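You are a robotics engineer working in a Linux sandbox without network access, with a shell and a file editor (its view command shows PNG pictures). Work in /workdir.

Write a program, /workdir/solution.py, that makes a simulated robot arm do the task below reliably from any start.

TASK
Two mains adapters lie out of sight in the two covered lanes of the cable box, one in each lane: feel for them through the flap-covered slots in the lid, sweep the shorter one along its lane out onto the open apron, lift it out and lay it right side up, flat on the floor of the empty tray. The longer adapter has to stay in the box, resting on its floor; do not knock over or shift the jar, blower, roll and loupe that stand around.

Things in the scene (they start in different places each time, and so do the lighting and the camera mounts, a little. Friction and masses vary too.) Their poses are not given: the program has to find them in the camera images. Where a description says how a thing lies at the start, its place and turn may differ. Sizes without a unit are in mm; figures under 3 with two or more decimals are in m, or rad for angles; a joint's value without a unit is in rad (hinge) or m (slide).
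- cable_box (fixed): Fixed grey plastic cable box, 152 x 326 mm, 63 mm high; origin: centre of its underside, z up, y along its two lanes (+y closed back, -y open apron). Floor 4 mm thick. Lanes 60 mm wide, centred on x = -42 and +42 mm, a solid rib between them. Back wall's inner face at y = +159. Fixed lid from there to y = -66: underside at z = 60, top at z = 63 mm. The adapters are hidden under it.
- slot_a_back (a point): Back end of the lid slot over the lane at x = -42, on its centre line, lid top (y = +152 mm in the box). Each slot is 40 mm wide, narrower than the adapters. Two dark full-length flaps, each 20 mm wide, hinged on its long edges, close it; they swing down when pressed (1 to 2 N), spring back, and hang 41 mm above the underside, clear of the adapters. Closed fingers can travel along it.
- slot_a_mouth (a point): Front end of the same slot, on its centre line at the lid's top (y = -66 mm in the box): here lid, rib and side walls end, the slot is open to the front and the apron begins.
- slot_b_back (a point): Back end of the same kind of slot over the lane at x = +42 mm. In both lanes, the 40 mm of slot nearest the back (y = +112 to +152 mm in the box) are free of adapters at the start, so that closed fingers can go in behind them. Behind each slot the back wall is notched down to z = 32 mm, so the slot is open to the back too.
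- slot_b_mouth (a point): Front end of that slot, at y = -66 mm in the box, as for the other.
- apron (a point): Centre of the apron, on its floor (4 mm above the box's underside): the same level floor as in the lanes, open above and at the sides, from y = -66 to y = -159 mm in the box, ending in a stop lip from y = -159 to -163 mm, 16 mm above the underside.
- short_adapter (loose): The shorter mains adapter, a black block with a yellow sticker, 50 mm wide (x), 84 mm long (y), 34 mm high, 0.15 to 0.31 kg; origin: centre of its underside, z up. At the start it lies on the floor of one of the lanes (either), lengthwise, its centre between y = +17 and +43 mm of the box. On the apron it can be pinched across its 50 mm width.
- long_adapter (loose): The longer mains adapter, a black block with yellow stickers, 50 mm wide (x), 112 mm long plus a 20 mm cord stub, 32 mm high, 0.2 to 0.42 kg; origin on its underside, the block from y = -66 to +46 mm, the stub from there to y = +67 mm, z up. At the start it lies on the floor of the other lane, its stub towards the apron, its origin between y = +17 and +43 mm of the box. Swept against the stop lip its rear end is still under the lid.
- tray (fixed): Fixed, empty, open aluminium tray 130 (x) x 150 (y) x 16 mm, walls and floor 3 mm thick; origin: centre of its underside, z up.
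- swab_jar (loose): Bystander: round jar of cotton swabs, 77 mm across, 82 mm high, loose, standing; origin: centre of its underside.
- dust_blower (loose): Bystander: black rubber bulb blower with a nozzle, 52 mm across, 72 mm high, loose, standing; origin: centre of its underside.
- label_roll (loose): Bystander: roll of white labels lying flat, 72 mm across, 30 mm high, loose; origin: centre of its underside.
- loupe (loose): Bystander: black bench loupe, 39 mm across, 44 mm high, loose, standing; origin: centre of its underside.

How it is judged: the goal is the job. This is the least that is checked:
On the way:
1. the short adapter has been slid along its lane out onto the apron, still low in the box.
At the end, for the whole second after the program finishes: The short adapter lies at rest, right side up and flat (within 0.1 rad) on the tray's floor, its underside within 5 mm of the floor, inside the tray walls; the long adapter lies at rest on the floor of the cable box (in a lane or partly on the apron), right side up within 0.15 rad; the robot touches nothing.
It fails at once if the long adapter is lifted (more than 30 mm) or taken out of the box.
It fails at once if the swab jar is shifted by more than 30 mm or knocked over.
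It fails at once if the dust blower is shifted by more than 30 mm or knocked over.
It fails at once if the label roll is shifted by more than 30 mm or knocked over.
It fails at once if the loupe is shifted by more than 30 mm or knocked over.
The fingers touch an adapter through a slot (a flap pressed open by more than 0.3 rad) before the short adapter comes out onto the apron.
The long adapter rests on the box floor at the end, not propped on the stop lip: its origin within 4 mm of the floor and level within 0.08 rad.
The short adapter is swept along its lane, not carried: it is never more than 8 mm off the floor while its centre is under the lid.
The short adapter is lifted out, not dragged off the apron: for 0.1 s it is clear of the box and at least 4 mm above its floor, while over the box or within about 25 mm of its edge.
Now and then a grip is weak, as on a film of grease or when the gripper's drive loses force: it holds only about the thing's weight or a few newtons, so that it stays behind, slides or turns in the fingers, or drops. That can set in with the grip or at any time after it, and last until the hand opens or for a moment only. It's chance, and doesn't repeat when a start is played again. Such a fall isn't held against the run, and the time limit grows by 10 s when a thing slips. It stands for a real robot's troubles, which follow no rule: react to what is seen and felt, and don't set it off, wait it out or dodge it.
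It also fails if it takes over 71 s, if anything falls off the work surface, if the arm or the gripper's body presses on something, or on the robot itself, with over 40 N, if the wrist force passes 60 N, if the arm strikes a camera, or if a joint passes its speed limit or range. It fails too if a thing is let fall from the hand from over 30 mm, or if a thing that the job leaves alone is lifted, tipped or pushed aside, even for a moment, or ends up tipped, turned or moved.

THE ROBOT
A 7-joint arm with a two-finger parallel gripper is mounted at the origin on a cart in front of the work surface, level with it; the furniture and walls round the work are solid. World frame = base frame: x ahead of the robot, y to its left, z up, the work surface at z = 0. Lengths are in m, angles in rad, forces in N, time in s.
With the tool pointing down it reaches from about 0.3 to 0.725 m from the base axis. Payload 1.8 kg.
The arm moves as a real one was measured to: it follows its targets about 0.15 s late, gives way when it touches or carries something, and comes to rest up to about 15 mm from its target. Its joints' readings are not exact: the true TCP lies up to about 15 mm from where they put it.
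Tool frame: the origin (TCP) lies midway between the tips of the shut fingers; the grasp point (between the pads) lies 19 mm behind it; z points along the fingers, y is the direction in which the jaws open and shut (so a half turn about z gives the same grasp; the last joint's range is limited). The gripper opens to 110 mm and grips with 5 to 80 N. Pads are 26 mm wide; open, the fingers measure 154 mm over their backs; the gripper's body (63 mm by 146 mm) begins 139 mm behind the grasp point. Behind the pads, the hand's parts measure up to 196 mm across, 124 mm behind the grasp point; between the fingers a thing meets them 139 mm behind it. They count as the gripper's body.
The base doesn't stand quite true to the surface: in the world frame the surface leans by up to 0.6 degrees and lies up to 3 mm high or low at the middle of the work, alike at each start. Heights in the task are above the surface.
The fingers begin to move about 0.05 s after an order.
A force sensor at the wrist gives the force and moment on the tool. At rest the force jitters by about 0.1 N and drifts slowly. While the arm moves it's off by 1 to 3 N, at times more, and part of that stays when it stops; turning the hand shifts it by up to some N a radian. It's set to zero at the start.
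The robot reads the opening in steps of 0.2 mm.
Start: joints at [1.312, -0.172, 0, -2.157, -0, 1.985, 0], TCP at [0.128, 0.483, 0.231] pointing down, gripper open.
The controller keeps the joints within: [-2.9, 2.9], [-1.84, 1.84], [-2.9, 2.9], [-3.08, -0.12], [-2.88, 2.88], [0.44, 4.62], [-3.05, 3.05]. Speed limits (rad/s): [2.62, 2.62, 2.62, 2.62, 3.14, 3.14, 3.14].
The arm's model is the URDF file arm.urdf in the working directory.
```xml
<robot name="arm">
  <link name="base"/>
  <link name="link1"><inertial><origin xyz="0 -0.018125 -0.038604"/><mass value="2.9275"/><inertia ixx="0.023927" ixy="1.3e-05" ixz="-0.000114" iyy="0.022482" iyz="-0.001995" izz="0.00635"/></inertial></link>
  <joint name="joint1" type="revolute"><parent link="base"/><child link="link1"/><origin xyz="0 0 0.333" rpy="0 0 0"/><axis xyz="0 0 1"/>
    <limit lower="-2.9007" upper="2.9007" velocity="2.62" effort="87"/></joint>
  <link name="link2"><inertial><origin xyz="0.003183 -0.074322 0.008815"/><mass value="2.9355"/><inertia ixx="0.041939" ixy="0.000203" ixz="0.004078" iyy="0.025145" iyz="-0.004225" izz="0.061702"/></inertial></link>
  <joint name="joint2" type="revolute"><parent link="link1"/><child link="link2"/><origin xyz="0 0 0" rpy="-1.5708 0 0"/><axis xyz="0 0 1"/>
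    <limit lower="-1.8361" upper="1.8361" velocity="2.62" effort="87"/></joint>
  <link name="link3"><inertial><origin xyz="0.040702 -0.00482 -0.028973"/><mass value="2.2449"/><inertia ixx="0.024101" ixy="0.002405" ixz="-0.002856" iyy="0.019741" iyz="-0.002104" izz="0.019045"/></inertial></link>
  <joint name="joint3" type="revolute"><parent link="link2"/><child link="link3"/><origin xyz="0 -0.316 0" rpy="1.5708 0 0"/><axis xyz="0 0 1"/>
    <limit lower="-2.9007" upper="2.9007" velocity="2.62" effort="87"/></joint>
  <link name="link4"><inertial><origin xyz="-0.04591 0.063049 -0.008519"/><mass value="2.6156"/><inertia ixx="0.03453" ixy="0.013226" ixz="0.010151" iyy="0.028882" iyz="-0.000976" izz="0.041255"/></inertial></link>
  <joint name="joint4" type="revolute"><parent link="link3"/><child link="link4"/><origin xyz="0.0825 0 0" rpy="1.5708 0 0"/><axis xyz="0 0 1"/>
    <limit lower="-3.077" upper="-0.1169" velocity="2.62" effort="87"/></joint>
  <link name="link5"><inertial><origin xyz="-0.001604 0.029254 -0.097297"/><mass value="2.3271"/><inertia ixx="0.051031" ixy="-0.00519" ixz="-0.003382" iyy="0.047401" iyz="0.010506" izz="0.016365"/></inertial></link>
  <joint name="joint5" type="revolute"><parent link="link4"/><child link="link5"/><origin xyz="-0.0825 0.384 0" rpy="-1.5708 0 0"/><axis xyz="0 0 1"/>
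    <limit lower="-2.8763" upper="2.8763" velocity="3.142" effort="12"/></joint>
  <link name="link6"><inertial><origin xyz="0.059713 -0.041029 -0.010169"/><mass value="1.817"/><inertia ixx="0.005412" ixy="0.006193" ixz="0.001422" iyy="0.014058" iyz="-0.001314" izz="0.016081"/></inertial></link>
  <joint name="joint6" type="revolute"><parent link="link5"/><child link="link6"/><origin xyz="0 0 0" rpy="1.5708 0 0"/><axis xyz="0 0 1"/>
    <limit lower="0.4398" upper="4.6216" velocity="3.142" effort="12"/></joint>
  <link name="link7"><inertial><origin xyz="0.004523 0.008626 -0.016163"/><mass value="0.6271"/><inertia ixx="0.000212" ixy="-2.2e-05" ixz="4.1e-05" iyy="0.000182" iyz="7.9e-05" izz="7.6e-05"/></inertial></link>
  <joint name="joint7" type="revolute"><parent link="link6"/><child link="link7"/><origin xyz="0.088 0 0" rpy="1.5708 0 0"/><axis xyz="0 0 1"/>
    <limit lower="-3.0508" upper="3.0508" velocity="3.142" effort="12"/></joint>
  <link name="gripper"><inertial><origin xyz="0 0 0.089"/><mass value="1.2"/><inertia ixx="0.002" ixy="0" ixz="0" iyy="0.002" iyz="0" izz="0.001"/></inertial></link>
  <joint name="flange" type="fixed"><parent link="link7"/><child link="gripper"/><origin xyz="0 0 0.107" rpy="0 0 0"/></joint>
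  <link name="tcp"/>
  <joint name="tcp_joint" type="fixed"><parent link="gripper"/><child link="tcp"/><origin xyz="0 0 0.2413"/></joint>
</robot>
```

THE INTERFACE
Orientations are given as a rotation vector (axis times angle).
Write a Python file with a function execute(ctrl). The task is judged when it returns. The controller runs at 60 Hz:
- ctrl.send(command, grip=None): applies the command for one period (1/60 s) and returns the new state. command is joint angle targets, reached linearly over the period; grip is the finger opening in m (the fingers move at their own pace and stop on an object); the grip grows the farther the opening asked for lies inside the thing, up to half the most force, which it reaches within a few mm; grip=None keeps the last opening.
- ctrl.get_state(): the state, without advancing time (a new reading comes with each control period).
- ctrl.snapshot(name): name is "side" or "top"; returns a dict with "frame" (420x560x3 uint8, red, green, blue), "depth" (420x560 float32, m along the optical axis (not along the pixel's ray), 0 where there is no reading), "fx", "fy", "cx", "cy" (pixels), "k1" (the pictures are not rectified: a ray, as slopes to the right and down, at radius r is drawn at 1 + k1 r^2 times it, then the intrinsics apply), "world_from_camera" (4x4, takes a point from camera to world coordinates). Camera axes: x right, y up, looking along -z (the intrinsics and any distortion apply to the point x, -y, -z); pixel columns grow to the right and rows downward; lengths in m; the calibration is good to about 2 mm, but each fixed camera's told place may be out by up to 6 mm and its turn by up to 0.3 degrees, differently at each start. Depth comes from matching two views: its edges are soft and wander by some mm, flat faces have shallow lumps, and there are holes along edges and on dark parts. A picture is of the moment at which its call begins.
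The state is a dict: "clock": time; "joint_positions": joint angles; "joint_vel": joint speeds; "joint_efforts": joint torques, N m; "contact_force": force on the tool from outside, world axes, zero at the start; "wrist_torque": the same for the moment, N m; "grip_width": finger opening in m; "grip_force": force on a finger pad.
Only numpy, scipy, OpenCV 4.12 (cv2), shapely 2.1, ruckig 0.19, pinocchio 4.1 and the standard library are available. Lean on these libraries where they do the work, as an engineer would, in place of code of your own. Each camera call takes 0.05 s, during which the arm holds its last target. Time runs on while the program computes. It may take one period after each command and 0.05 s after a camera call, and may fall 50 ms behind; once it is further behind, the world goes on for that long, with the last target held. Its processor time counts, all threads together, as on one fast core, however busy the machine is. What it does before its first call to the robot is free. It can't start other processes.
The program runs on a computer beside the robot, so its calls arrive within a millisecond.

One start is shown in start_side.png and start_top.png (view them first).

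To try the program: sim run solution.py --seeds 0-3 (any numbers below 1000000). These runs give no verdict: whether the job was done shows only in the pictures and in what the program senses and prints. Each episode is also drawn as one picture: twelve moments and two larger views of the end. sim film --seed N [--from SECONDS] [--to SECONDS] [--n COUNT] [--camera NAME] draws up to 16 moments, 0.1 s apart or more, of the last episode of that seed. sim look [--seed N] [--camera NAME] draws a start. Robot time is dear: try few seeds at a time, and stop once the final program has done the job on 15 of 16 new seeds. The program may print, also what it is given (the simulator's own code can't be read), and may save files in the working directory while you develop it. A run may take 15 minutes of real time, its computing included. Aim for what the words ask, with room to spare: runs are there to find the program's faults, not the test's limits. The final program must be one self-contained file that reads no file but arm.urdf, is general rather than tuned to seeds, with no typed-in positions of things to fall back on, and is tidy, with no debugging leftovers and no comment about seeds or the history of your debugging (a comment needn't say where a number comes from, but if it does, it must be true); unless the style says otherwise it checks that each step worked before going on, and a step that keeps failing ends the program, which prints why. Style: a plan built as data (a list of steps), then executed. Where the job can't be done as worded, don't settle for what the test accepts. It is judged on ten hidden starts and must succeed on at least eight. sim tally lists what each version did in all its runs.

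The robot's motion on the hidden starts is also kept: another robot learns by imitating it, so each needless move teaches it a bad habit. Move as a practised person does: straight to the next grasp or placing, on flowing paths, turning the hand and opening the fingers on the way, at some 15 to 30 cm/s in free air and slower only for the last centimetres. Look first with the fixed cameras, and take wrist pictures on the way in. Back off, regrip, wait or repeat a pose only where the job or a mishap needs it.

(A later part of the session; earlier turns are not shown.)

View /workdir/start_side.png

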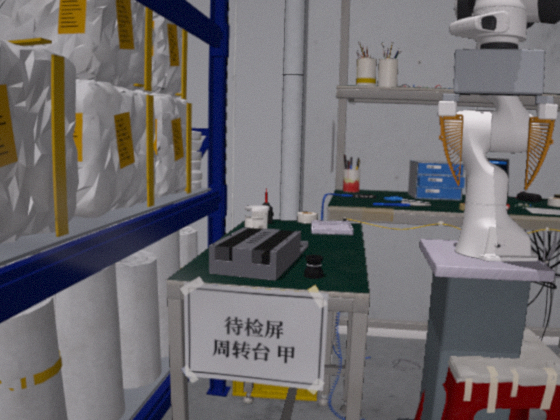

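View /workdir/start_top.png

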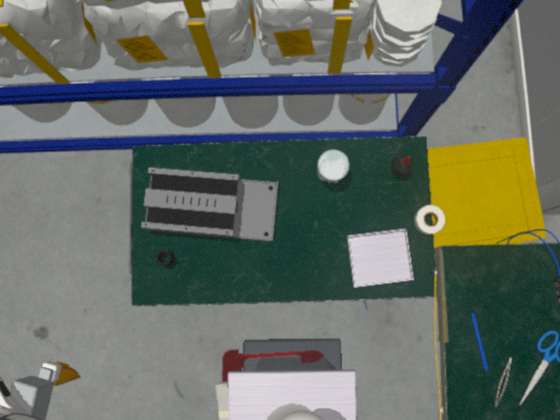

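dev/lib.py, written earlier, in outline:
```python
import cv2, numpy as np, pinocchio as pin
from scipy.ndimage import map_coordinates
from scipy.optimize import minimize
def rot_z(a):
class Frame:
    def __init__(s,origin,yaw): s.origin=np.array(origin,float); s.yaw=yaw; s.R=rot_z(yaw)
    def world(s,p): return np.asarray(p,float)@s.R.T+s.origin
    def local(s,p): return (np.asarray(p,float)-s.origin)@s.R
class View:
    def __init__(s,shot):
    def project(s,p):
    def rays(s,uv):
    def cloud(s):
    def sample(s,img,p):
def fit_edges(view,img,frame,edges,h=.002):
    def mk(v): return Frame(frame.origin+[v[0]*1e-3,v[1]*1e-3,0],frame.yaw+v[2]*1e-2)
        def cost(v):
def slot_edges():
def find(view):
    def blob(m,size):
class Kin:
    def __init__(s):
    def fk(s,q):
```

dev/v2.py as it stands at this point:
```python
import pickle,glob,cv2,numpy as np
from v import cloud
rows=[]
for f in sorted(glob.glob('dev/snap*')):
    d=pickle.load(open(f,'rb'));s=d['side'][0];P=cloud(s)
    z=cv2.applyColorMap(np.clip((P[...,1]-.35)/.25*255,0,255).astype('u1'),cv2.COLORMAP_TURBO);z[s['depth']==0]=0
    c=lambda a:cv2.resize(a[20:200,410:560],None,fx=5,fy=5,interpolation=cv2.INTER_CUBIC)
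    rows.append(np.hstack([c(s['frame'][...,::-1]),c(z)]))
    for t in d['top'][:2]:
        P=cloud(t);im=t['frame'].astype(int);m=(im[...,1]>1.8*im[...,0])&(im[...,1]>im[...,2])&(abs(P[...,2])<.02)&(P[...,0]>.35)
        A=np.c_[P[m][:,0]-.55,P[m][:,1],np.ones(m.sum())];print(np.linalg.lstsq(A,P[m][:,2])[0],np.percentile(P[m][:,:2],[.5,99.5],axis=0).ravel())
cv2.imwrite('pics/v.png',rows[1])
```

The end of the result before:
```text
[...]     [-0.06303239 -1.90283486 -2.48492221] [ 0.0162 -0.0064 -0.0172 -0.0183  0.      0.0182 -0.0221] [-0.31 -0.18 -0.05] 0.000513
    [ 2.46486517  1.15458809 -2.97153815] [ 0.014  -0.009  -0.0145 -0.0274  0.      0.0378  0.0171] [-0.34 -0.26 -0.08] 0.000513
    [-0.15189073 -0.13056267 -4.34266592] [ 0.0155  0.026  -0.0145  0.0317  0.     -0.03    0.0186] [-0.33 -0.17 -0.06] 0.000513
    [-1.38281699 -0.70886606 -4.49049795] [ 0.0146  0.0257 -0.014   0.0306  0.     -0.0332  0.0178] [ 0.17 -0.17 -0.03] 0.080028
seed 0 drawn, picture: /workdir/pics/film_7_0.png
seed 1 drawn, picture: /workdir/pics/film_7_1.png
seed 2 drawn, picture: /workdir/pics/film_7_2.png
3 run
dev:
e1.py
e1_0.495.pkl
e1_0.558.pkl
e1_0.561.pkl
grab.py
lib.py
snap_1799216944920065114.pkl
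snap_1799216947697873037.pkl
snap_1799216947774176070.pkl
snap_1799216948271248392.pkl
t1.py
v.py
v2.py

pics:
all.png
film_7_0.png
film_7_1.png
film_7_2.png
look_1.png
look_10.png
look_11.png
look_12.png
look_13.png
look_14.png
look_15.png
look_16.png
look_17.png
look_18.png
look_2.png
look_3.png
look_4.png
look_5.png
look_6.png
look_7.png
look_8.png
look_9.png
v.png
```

```bash
cd /workdir; cat > dev/plot.py <<'E'
import cv2,numpy as np
COL=[(0,0,220),(0,150,0),(220,0,0),(0,160,200),(180,0,180),(160,160,0),(0,0,0)]
def panel(t,Y,name,W=1600,H=230,lim=None):
    Y=np.asarray(Y).reshape(len(t),-1);im=np.full((H,W,3),255,'u1');lo,hi=lim or (np.nanmin(Y),np.nanmax(Y)+1e-9)
    X=lambda a:60+(a-t[0])/(t[-1]-t[0])*(W-70);V=lambda y:H-15-(y-lo)/(hi-lo)*(H-30)
    def ticks(a,b,n):
        s=10**np.floor(np.log10((b-a)/n));s*=min([k for k in(1,2,5,10) if k*s>=(b-a)/n]);return np.arange(np.ceil(a/s),b/s+1e-9)*s
    for y in ticks(lo,hi,8): cv2.line(im,(60,int(V(y))),(W,int(V(y))),(220,)*3);cv2.putText(im,f'{y:.4g}',(2,int(V(y))+4),0,.4,(0,0,0))
    for a in ticks(t[0],t[-1],30): cv2.line(im,(int(X(a)),0),(int(X(a)),H-15),(220,)*3);cv2.putText(im,f'{a:.4g}',(int(X(a))-8,H-3),0,.4,(0,0,0))
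    for i in range(Y.shape[1]): cv2.polylines(im,[np.c_[X(t),V(Y[:,i])].astype('i4')],False,COL[i],1,cv2.LINE_AA)
    cv2.putText(im,name,(70,14),0,.5,(0,0,0));return im
E
cat > dev/t2.py <<'E'
import pickle,glob
from lib import *
from plot import *
K=Kin();rows=[]
for f in sorted(glob.glob('dev/e1_*')):
    d=pickle.load(open(f,'rb'));box=Frame(*d['box'])
    r=[]
    for i in(1,2,4):
        top,side,s=d['shots'][i];T=K.fk(s['joint_positions'])
        for sh in(top,side) if i<4 else (top,):
            v=View(sh);u=v.project(T.translation+[0,0,.04]).astype(int);o=np.maximum(u-[60,90],0)
            im=cv2.resize(v.rgb[o[1]:o[1]+180,o[0]:o[0]+120,::-1],None,fx=3,fy=3,interpolation=cv2.INTER_CUBIC)
            for p in (T.translation,T.act(np.array([0,0,-.122])),*box.world([[x,.152,.063] for x in(-.062,-.022,.022,.062)])):
                cv2.circle(im,tuple(np.round((v.project(p)-o)*3+1).astype(int)),2,(0,255,0),-1)
            r.append(im)
    rows.append(np.hstack(r))
cv2.imwrite('pics/v.png',np.vstack(rows))
L=d['log'];t=np.array([l[2]['clock'] for l in L]);Ts=[K.fk(l[2]['joint_positions']) for l in L]
P=np.array([T.translation for T in Ts]);X=np.array([l[0] for l in L])
E=[pin.log3(T.rotation@(rot_z(x[3])@DOWN).T) for T,x in zip(Ts,X)]
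cv2.imwrite('pics/p.png',np.vstack([panel(t,X[:,:3],'cmd'),panel(t,(P-X[:,:3])*1e3,'err',lim=(-25,25)),panel(t,E,'rot',lim=(-.08,.08)),panel(t,[l[2]['joint_positions']-l[1] for l in L],'q',lim=(-.08,.08)),panel(t,[l[2]['contact_force'] for l in L],'F'),panel(t,[l[2]['wrist_torque'] for l in L],'M')]))
E
python3 dev/t2.py
```

View /workdir/pics/v.png

View /workdir/pics/p.png

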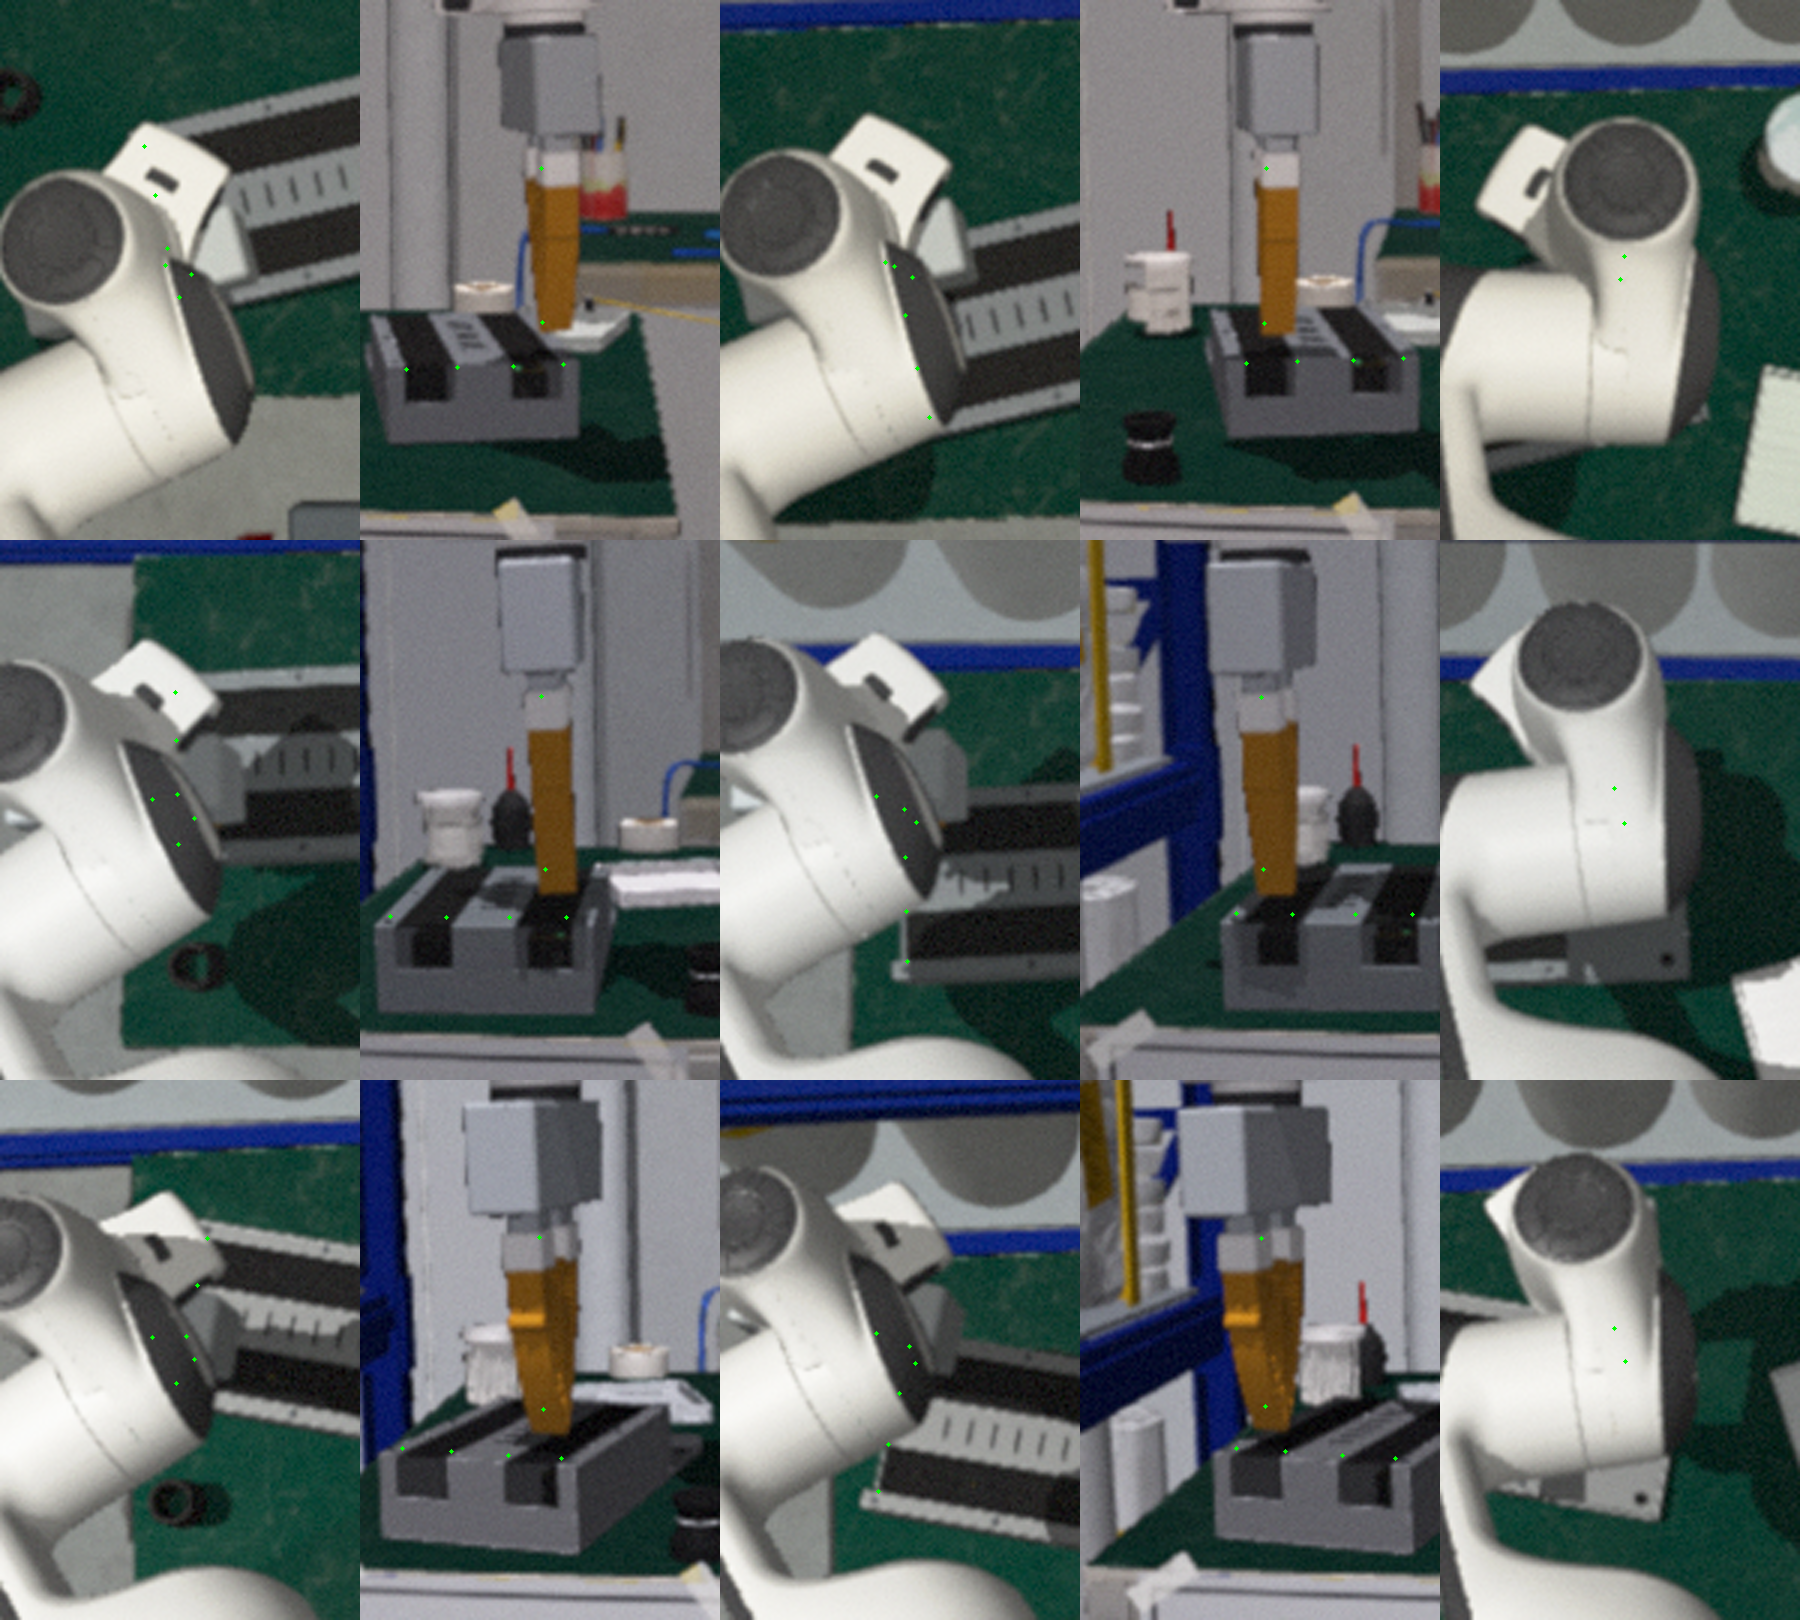

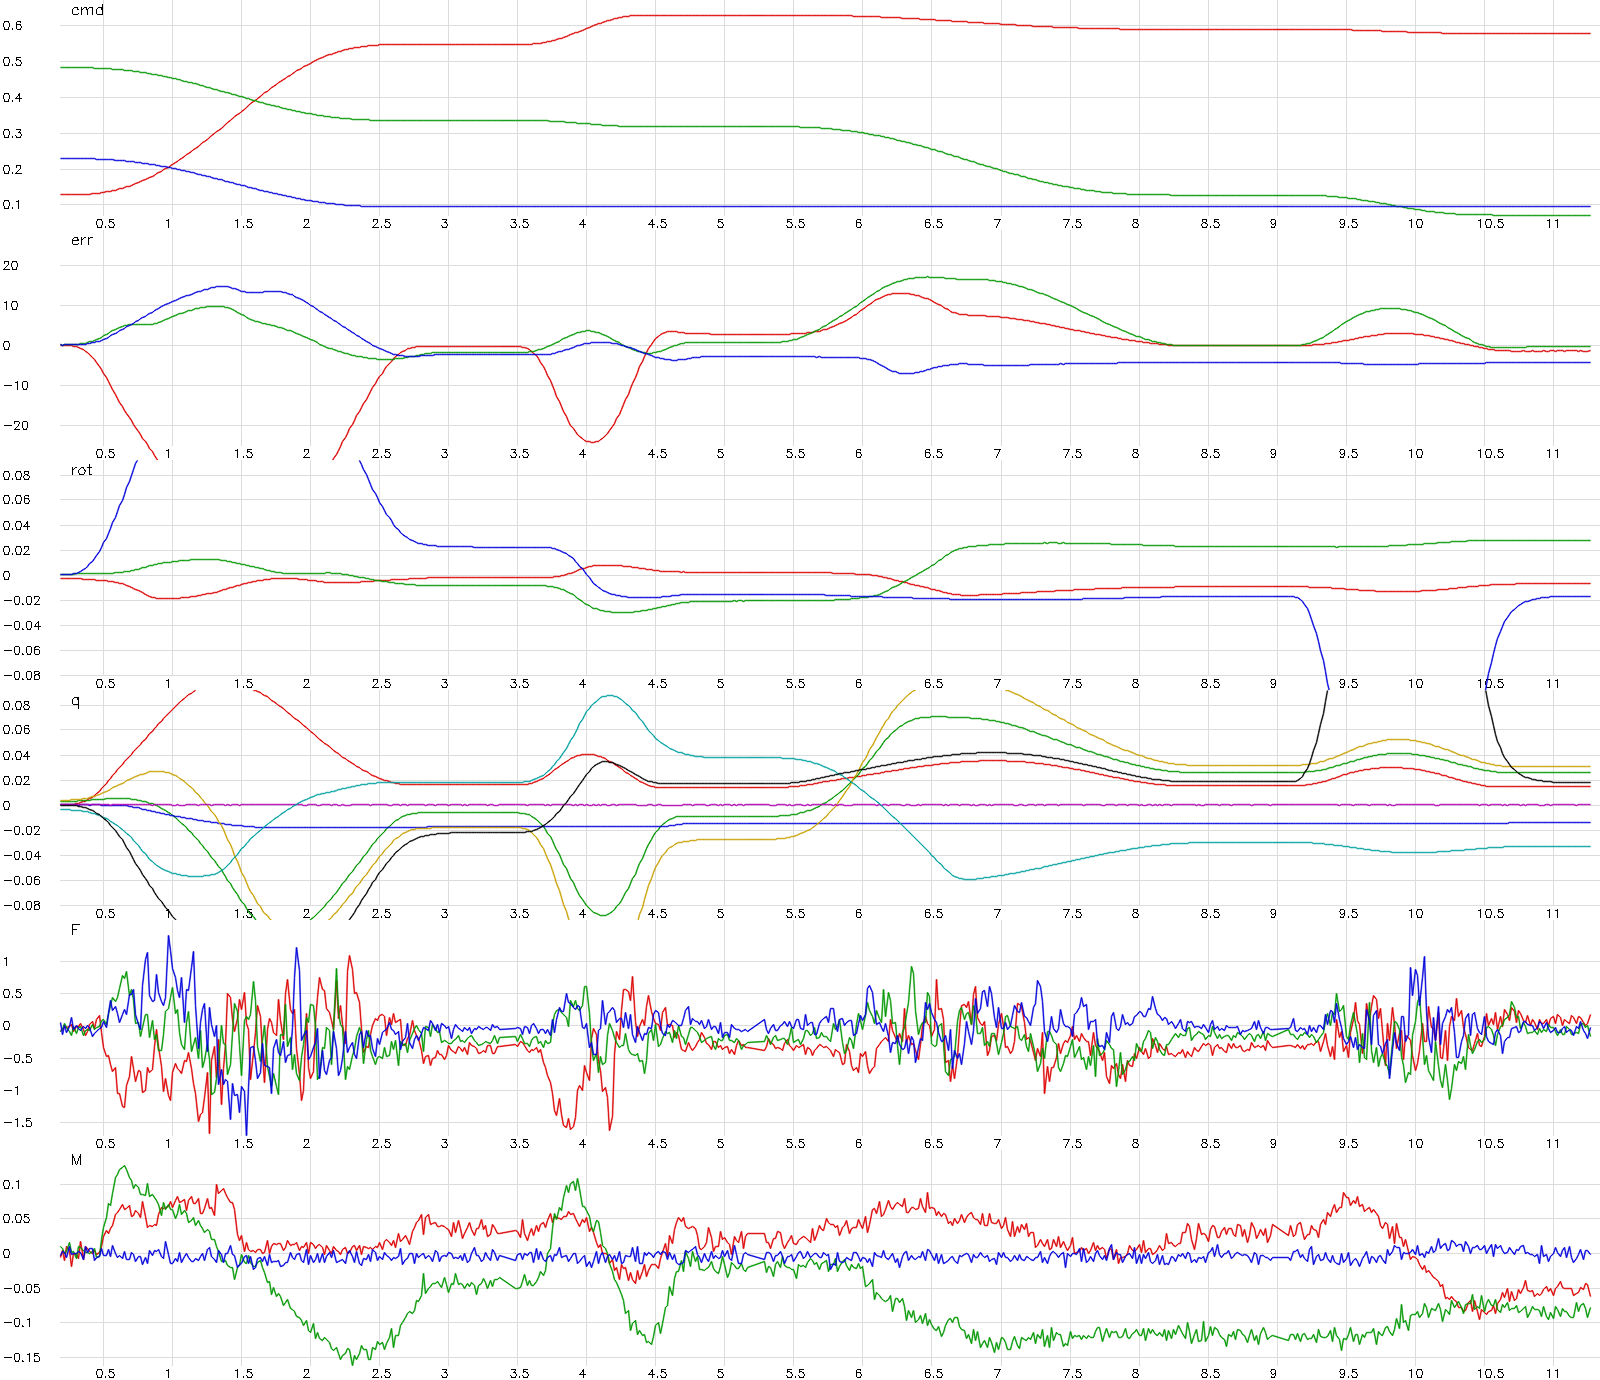

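```bash
cd /workdir; cat > dev/t3.py <<'E'
import pickle,glob
from lib import *
from plot import *
np.set_printoptions(precision=1,suppress=True,linewidth=200)
K=Kin();rows=[];rows2=[]
for f in sorted(glob.glob('dev/e1_*')):
    d=pickle.load(open(f,'rb'));box=Frame(*d['box']);r=[]
    for i in(1,2,3):
        top,side,s=d['shots'][i];T=K.fk(s['joint_positions']);v=View(side);P=v.cloud();ok=v.depth>0
        L=(P-T.translation)@T.rotation;B=box.local(P)
        m=ok&(abs(L[...,0])<.02)&(L[...,2]<-.17)&(L[...,2]>-.215)&(abs(L[...,1])<.11)
        b=ok&(abs(B[...,0])<.065)&(B[...,2]>.004)&(B[...,2]<.022)&(abs(B[...,1]-.163)<.025)
        prof=[np.median(L[...,1][ok&(abs(L[...,0]+.004)<.008)&(abs(L[...,2]+h)<.005)&(abs(L[...,1])<.06)])*1e3 for h in np.arange(.01,.13,.015)]
        print(f,i,'body',np.percentile(L[m][:,1],[10,50,90])*1e3+73,'back',np.percentile(B[b][:,1],[10,50,90])*1e3-163,np.array(prof))
        if i==2: continue
        u=v.project(T.translation+[0,0,.07]).astype(int);o=np.maximum(u-[70,90],0)
        z=cv2.applyColorMap(np.clip((B[...,1]-box.local(T.translation)[1]+.02)/.12*255,0,255).astype('u1'),cv2.COLORMAP_TURBO);z[~ok]=0
        c=lambda a:cv2.resize(a[o[1]:o[1]+180,o[0]:o[0]+140],None,fx=3,fy=3,interpolation=cv2.INTER_NEAREST)
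        r+=[c(v.rgb[...,::-1]),c(z)]
    rows.append(np.hstack(r))
cv2.imwrite('pics/v.png',np.vstack(rows))
E
python3 dev/t3.py 2>/dev/null
```

View /workdir/pics/v.png

```text
dev/e1_0.495.pkl 1 body [-2.7  0.4 32. ] back [-12.7  -9.2   7.6] [-11.6 -17.4 -19.5 -26.1 -34.3 -32.9 -35.2 -41.6 -45. ]
dev/e1_0.495.pkl 2 body [-2.5  0.4 18.2] back [-13.1  -9.6   3.2] [ -9.5 -18.3 -23.5 -29.6 -35.8 -37.1 -37.1 -38.7 -42. ]
dev/e1_0.495.pkl 3 body [-4.3 -0.6 10.5] back [-12.6  -9.4   2.4] [-12.1 -17.9 -27.8 -30.7 -36.7 -36.4 -39.4 -43.9 -43. ]
dev/e1_0.558.pkl 1 body [-6.8 -4.   8.5] back [3.6 6.4 9. ] [-19.7 -26.5 -32.3 -33.3 -42.  -42.1 -44.9 -46.7 -43. ]
dev/e1_0.558.pkl 2 body [-7.2 -4.6  1.3] back [3.8 6.6 9.1] [-20.8 -27.  -29.7 -34.7 -42.5 -42.2 -43.7 -47.3 -41.8]
dev/e1_0.558.pkl 3 body [-8.1 -5.1  4.2] back [3.8 6.4 9.1] [-25.3 -30.1 -36.7 -41.4 -46.4 -43.9 -45.9 -50.7 -46.1]
dev/e1_0.561.pkl 1 body [-2.   0.4  7.6] back [-1.6  0.8  3.6] [-16.4 -24.  -28.4 -33.1 -37.7 -38.6 -39.6 -42.7  -8. ]
dev/e1_0.561.pkl 2 body [-3.6 -1.3 17.1] back [-0.9  1.5  4. ] [-17.9 -23.5 -29.1 -35.  -38.3 -35.6 -40.6 -42.5 -20.8]
dev/e1_0.561.pkl 3 body [-4.8 -2.1  9.6] back [-1.9  0.9  3.2] [-20.9 -25.5 -29.4 -33.3 -38.7 -37.6 -40.6 -42.7 -36.3]
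```

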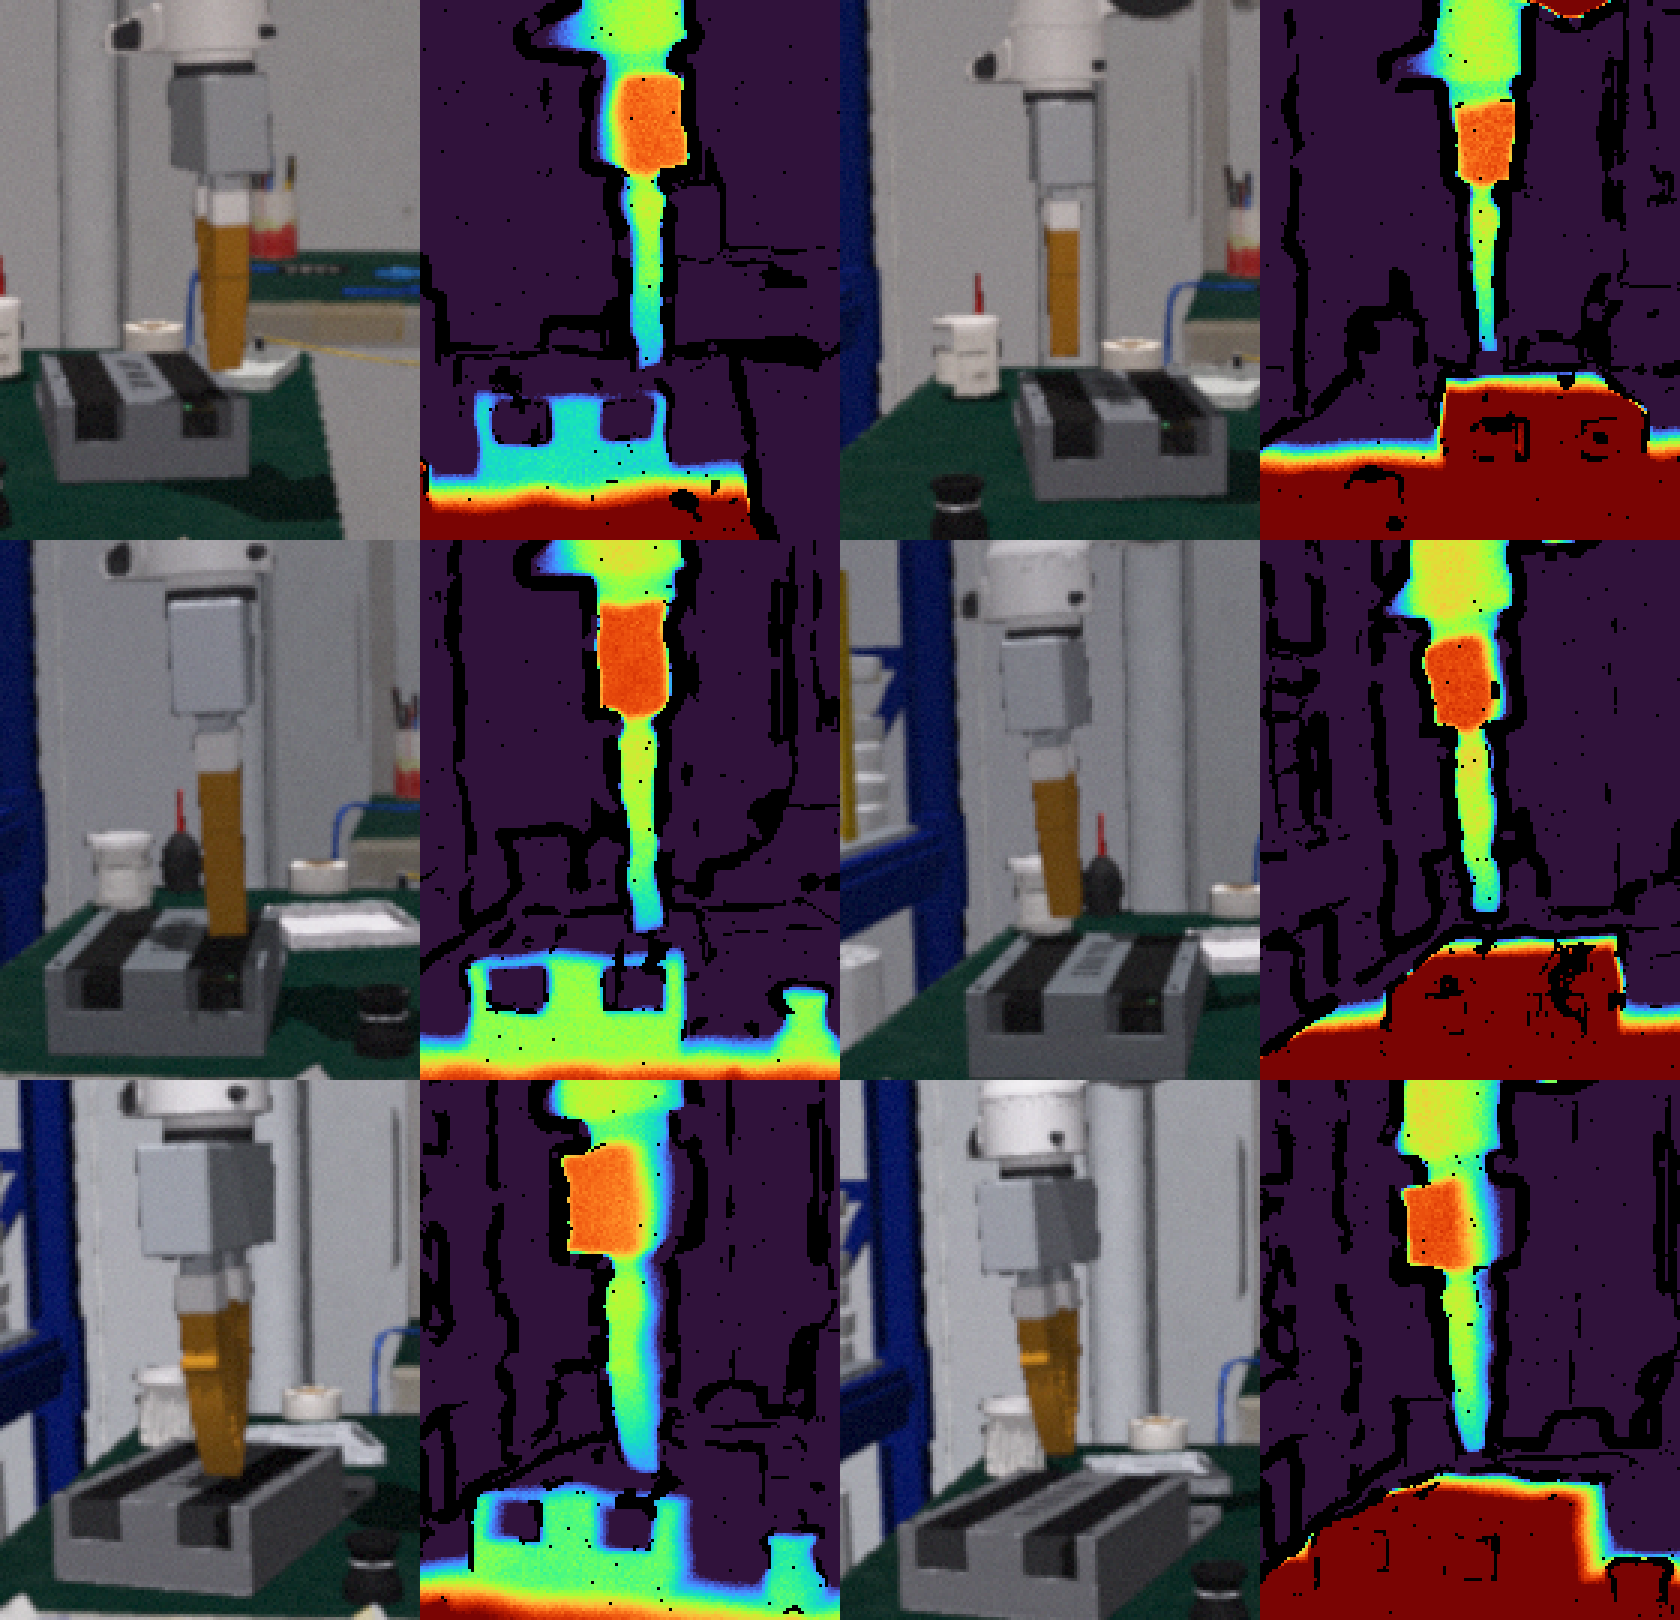

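```bash
cd /workdir; cat > dev/lib2.py <<'E'
import ruckig
def back_edges():
    E=[];z=.063;y=.163
    for x in(-.042,.042):
        for s in(-1,1):
            E.append(((x+s*.02,.0,z),(x+s*.02,.15,z),(s,0,0),8))
            E.append(((x+s*.02,y,.036),(x+s*.02,y,.058),(s,0,0),8))
        E.append(((x-.014,y,.032),(x+.014,y,.032),(0,0,-1),12))
    E.append(((-.07,y,0),(.07,y,0),(0,0,1),30))
    return E
def fit_side(view,box):
    edges=back_edges()
    pts=box.world(np.vstack([np.linspace(a,b,n) for a,b,_,n in edges])); nor=np.vstack([np.tile(d,(n,1)) for _,_,d,n in edges])@box.R.T
    ray=box.world([0,.163,.04])-view.eye; ray/=np.linalg.norm(ray)
    e1=np.cross(ray,[0,0,1]);e1/=np.linalg.norm(e1);A=np.array([e1,np.cross(e1,ray)])
    off=np.array([.001,.003])[:,None,None]*nor
    c=np.zeros(2)
    for span,st in((.021,.003),(.003,.0006)):
        g=np.arange(-span,span+1e-9,st);G=c+np.dstack(np.meshgrid(g,g)).reshape(-1,2);p=pts+(G@A)[:,None,None]
        sc=np.tanh((view.sample(view.grey,p+off)-view.sample(view.grey,p-off))/30).mean((1,2));c=G[sc.argmax()]
    d=c@A
    face=box.world([[x,.163,z] for x in np.linspace(-.062,.062,21) for z in(.01,.016,.022)]+[[x,.163,z] for x in(-.008,0,.008) for z in(.03,.038,.046)])
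    return d+ray*depth_gap(view,face+d),sc.max()
def depth_gap(view,pts):
    uv=np.round(view.project(pts)).astype(int);d=view.depth[uv[:,1],uv[:,0]];z=(pts-view.eye)@view.R[:,2]
    gap=(d-z)*np.linalg.norm(pts-view.eye,axis=1)/z;gap=gap[abs(gap)<.03]
    return np.median(gap)
def fit_hand(view,T):
    tip=T.translation;u0=view.project(tip);o=np.round(u0).astype(int)-[30,45];k=4
    im=cv2.resize(view.rgb[o[1]:o[1]+65,o[0]:o[0]+60],None,fx=k,fy=k,interpolation=cv2.INTER_LINEAR).astype('f4')
    w=im[...,0]-im[...,2];hue=(im[...,1]-im[...,2])/np.maximum(w,1)
    m=(w>25)&(hue>.35)&(hue<.8)&(w>.5*im[...,0])
    lev=np.median(w[m]);m=(w>.5*lev)&(hue>.25)&(hue<.9)&(w>.25*im[...,0])
    m=cv2.morphologyEx(m.astype('u1'),cv2.MORPH_OPEN,np.ones((9,9)))
    n,lab,stt,_=cv2.connectedComponentsWithStats(m);m=lab==1+stt[1:,4].argmax()
    wd=m.sum(1);last=np.nonzero(wd>5*k)[0].max()
    rows=np.arange(last-20*k,last-2*k);mid=(m[rows]*np.arange(m.shape[1])).sum(1)/wd[rows]
    ax=view.project(T.act(np.array([0,0,-.04])))-u0
    u=np.median(mid+(last-rows)*ax[0]/ax[1])
    uv=o+(np.array([u,last+.5])+.5)/k-.5
    r=view.rays(uv)[0];d=view.eye+r*((tip-view.eye)@view.R[:,2])-tip;r/=np.linalg.norm(r)
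    s=np.sign((view.eye-tip)@T.rotation[:,1])
    face=np.array([[x,s*.073,-z] for x in np.linspace(-.016,.016,7) for z in np.linspace(.175,.215,9)])@T.rotation.T+tip
    fing=np.array([[x,s*.038,-z] for x in np.linspace(-.004,.004,3) for z in np.linspace(.075,.11,9)])@T.rotation.T+tip
    g=depth_gap(view,face+d)
    print('   gaps',round(g*1e3,1),round(depth_gap(view,fing+d)*1e3,1),'widths',wd[rows[::12]]/k)
    return d+r*g
def sight(view,box,T):
    b,sc=fit_side(view,box);h=fit_hand(view,T)
    print('sight box',(b*1e3).round(1),round(sc,2),'hand',(h*1e3).round(1),'rel',((b-h)@box.R*1e3).round(1))
    return b,h
E
cat > dev/t4.py <<'E'
import pickle,glob,time
exec(open('dev/lib.py').read());exec(open('dev/lib2.py').read())
K=Kin();rows=[]
for f in sorted(glob.glob('dev/e1_*')):
    d=pickle.load(open(f,'rb'));box=Frame(*d['box']);r=[];print(f)
    for i in(1,2,3):
        top,side,s=d['shots'][i];T=K.fk(s['joint_positions']);t=time.time();v=View(side)
        b,h=sight(v,box,T);t=time.time()-t
        o=v.project(box.world([0,.16,.06])).astype(int)-[55,55]
        im=cv2.resize(cv2.convertScaleAbs(v.rgb[o[1]:o[1]+100,o[0]:o[0]+110,::-1],alpha=1.7),None,fx=5,fy=5,interpolation=cv2.INTER_CUBIC)
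        for p in [T.translation+h]+[p for a,e,_,n in back_edges() for p in box.world(np.linspace(a,e,4))+b]:
            cv2.circle(im,tuple(np.round((v.project(p)-o)*5+2).astype(int)),2,(0,255,0),-1)
        r.append(im)
    rows.append(np.hstack(r))
print(t)
cv2.imwrite('pics/v.png',np.vstack(rows))
E
python3 dev/t4.py
```

View /workdir/pics/v.png

```text
dev/e1_0.495.pkl
   gaps 2.6 4.0 widths [14.75 13.75 13.75 13.25 12.25 11.5 ]
sight box [  3.9 -10.    4.3] 0.73 hand [-10.4  -2.7  -7. ] rel [ 12.3 -10.2  11.2]
   gaps 2.7 4.9 widths [12.25 12.25 12.25 11.75 11.75 11.5 ]
sight box [  3.9 -10.4   4.2] 0.72 hand [-10.1  -2.3  -9.3] rel [ 11.9 -11.   13.5]
   gaps 0.6 2.0 widths [10.   10.    9.75  9.5   9.25  9.25]
sight box [ 3.8 -9.7  4.4] 0.7 hand [-9.6 -0.4 -7.5] rel [ 11.  -12.   11.9]
dev/e1_0.558.pkl
   gaps -2.9 -1.0 widths [13.   12.5  13.   12.75 12.5  12.25]
sight box [-6.8  6.2 -1.9] 0.67 hand [ -8.7   4.3 -16.1] rel [ 2.   1.7 14.2]
   gaps -1.7 -2.4 widths [15.5  15.   14.5  13.75 13.75 13.25]
sight box [-6.8  6.  -1.9] 0.62 hand [ -9.    3.4 -18.2] rel [ 2.3  2.5 16.2]
   gaps -3.1 -4.3 widths [12.25 12.5  12.5  12.25 11.75 11.  ]
sight box [-6.8  6.2 -1.8] 0.73 hand [ -8.1   4.7 -17.2] rel [ 1.4  1.4 15.4]
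dev/e1_0.561.pkl
   gaps 2.1 1.5 widths [18.75 18.   16.25 15.75 15.75 14.  ]
sight box [-0.8  0.9 -1.6] 0.76 hand [ -2.6   0.3 -16.8] rel [ 1.6  1.  15.2]
   gaps -0.7 1.1 widths [20.   18.25 18.   16.75 15.75 13.75]
sight box [-1.1  2.  -1.3] 0.76 hand [ -3.    3.1 -16.8] rel [ 2.1 -0.7 15.5]
   gaps -0.6 3.1 widths [16.75 16.   15.   14.25 12.75 11.5 ]
sight box [-0.8  1.  -2.2] 0.78 hand [ -1.7   3.1 -16.3] rel [ 1.3 -1.9 14.1]
0.035933494567871094
```

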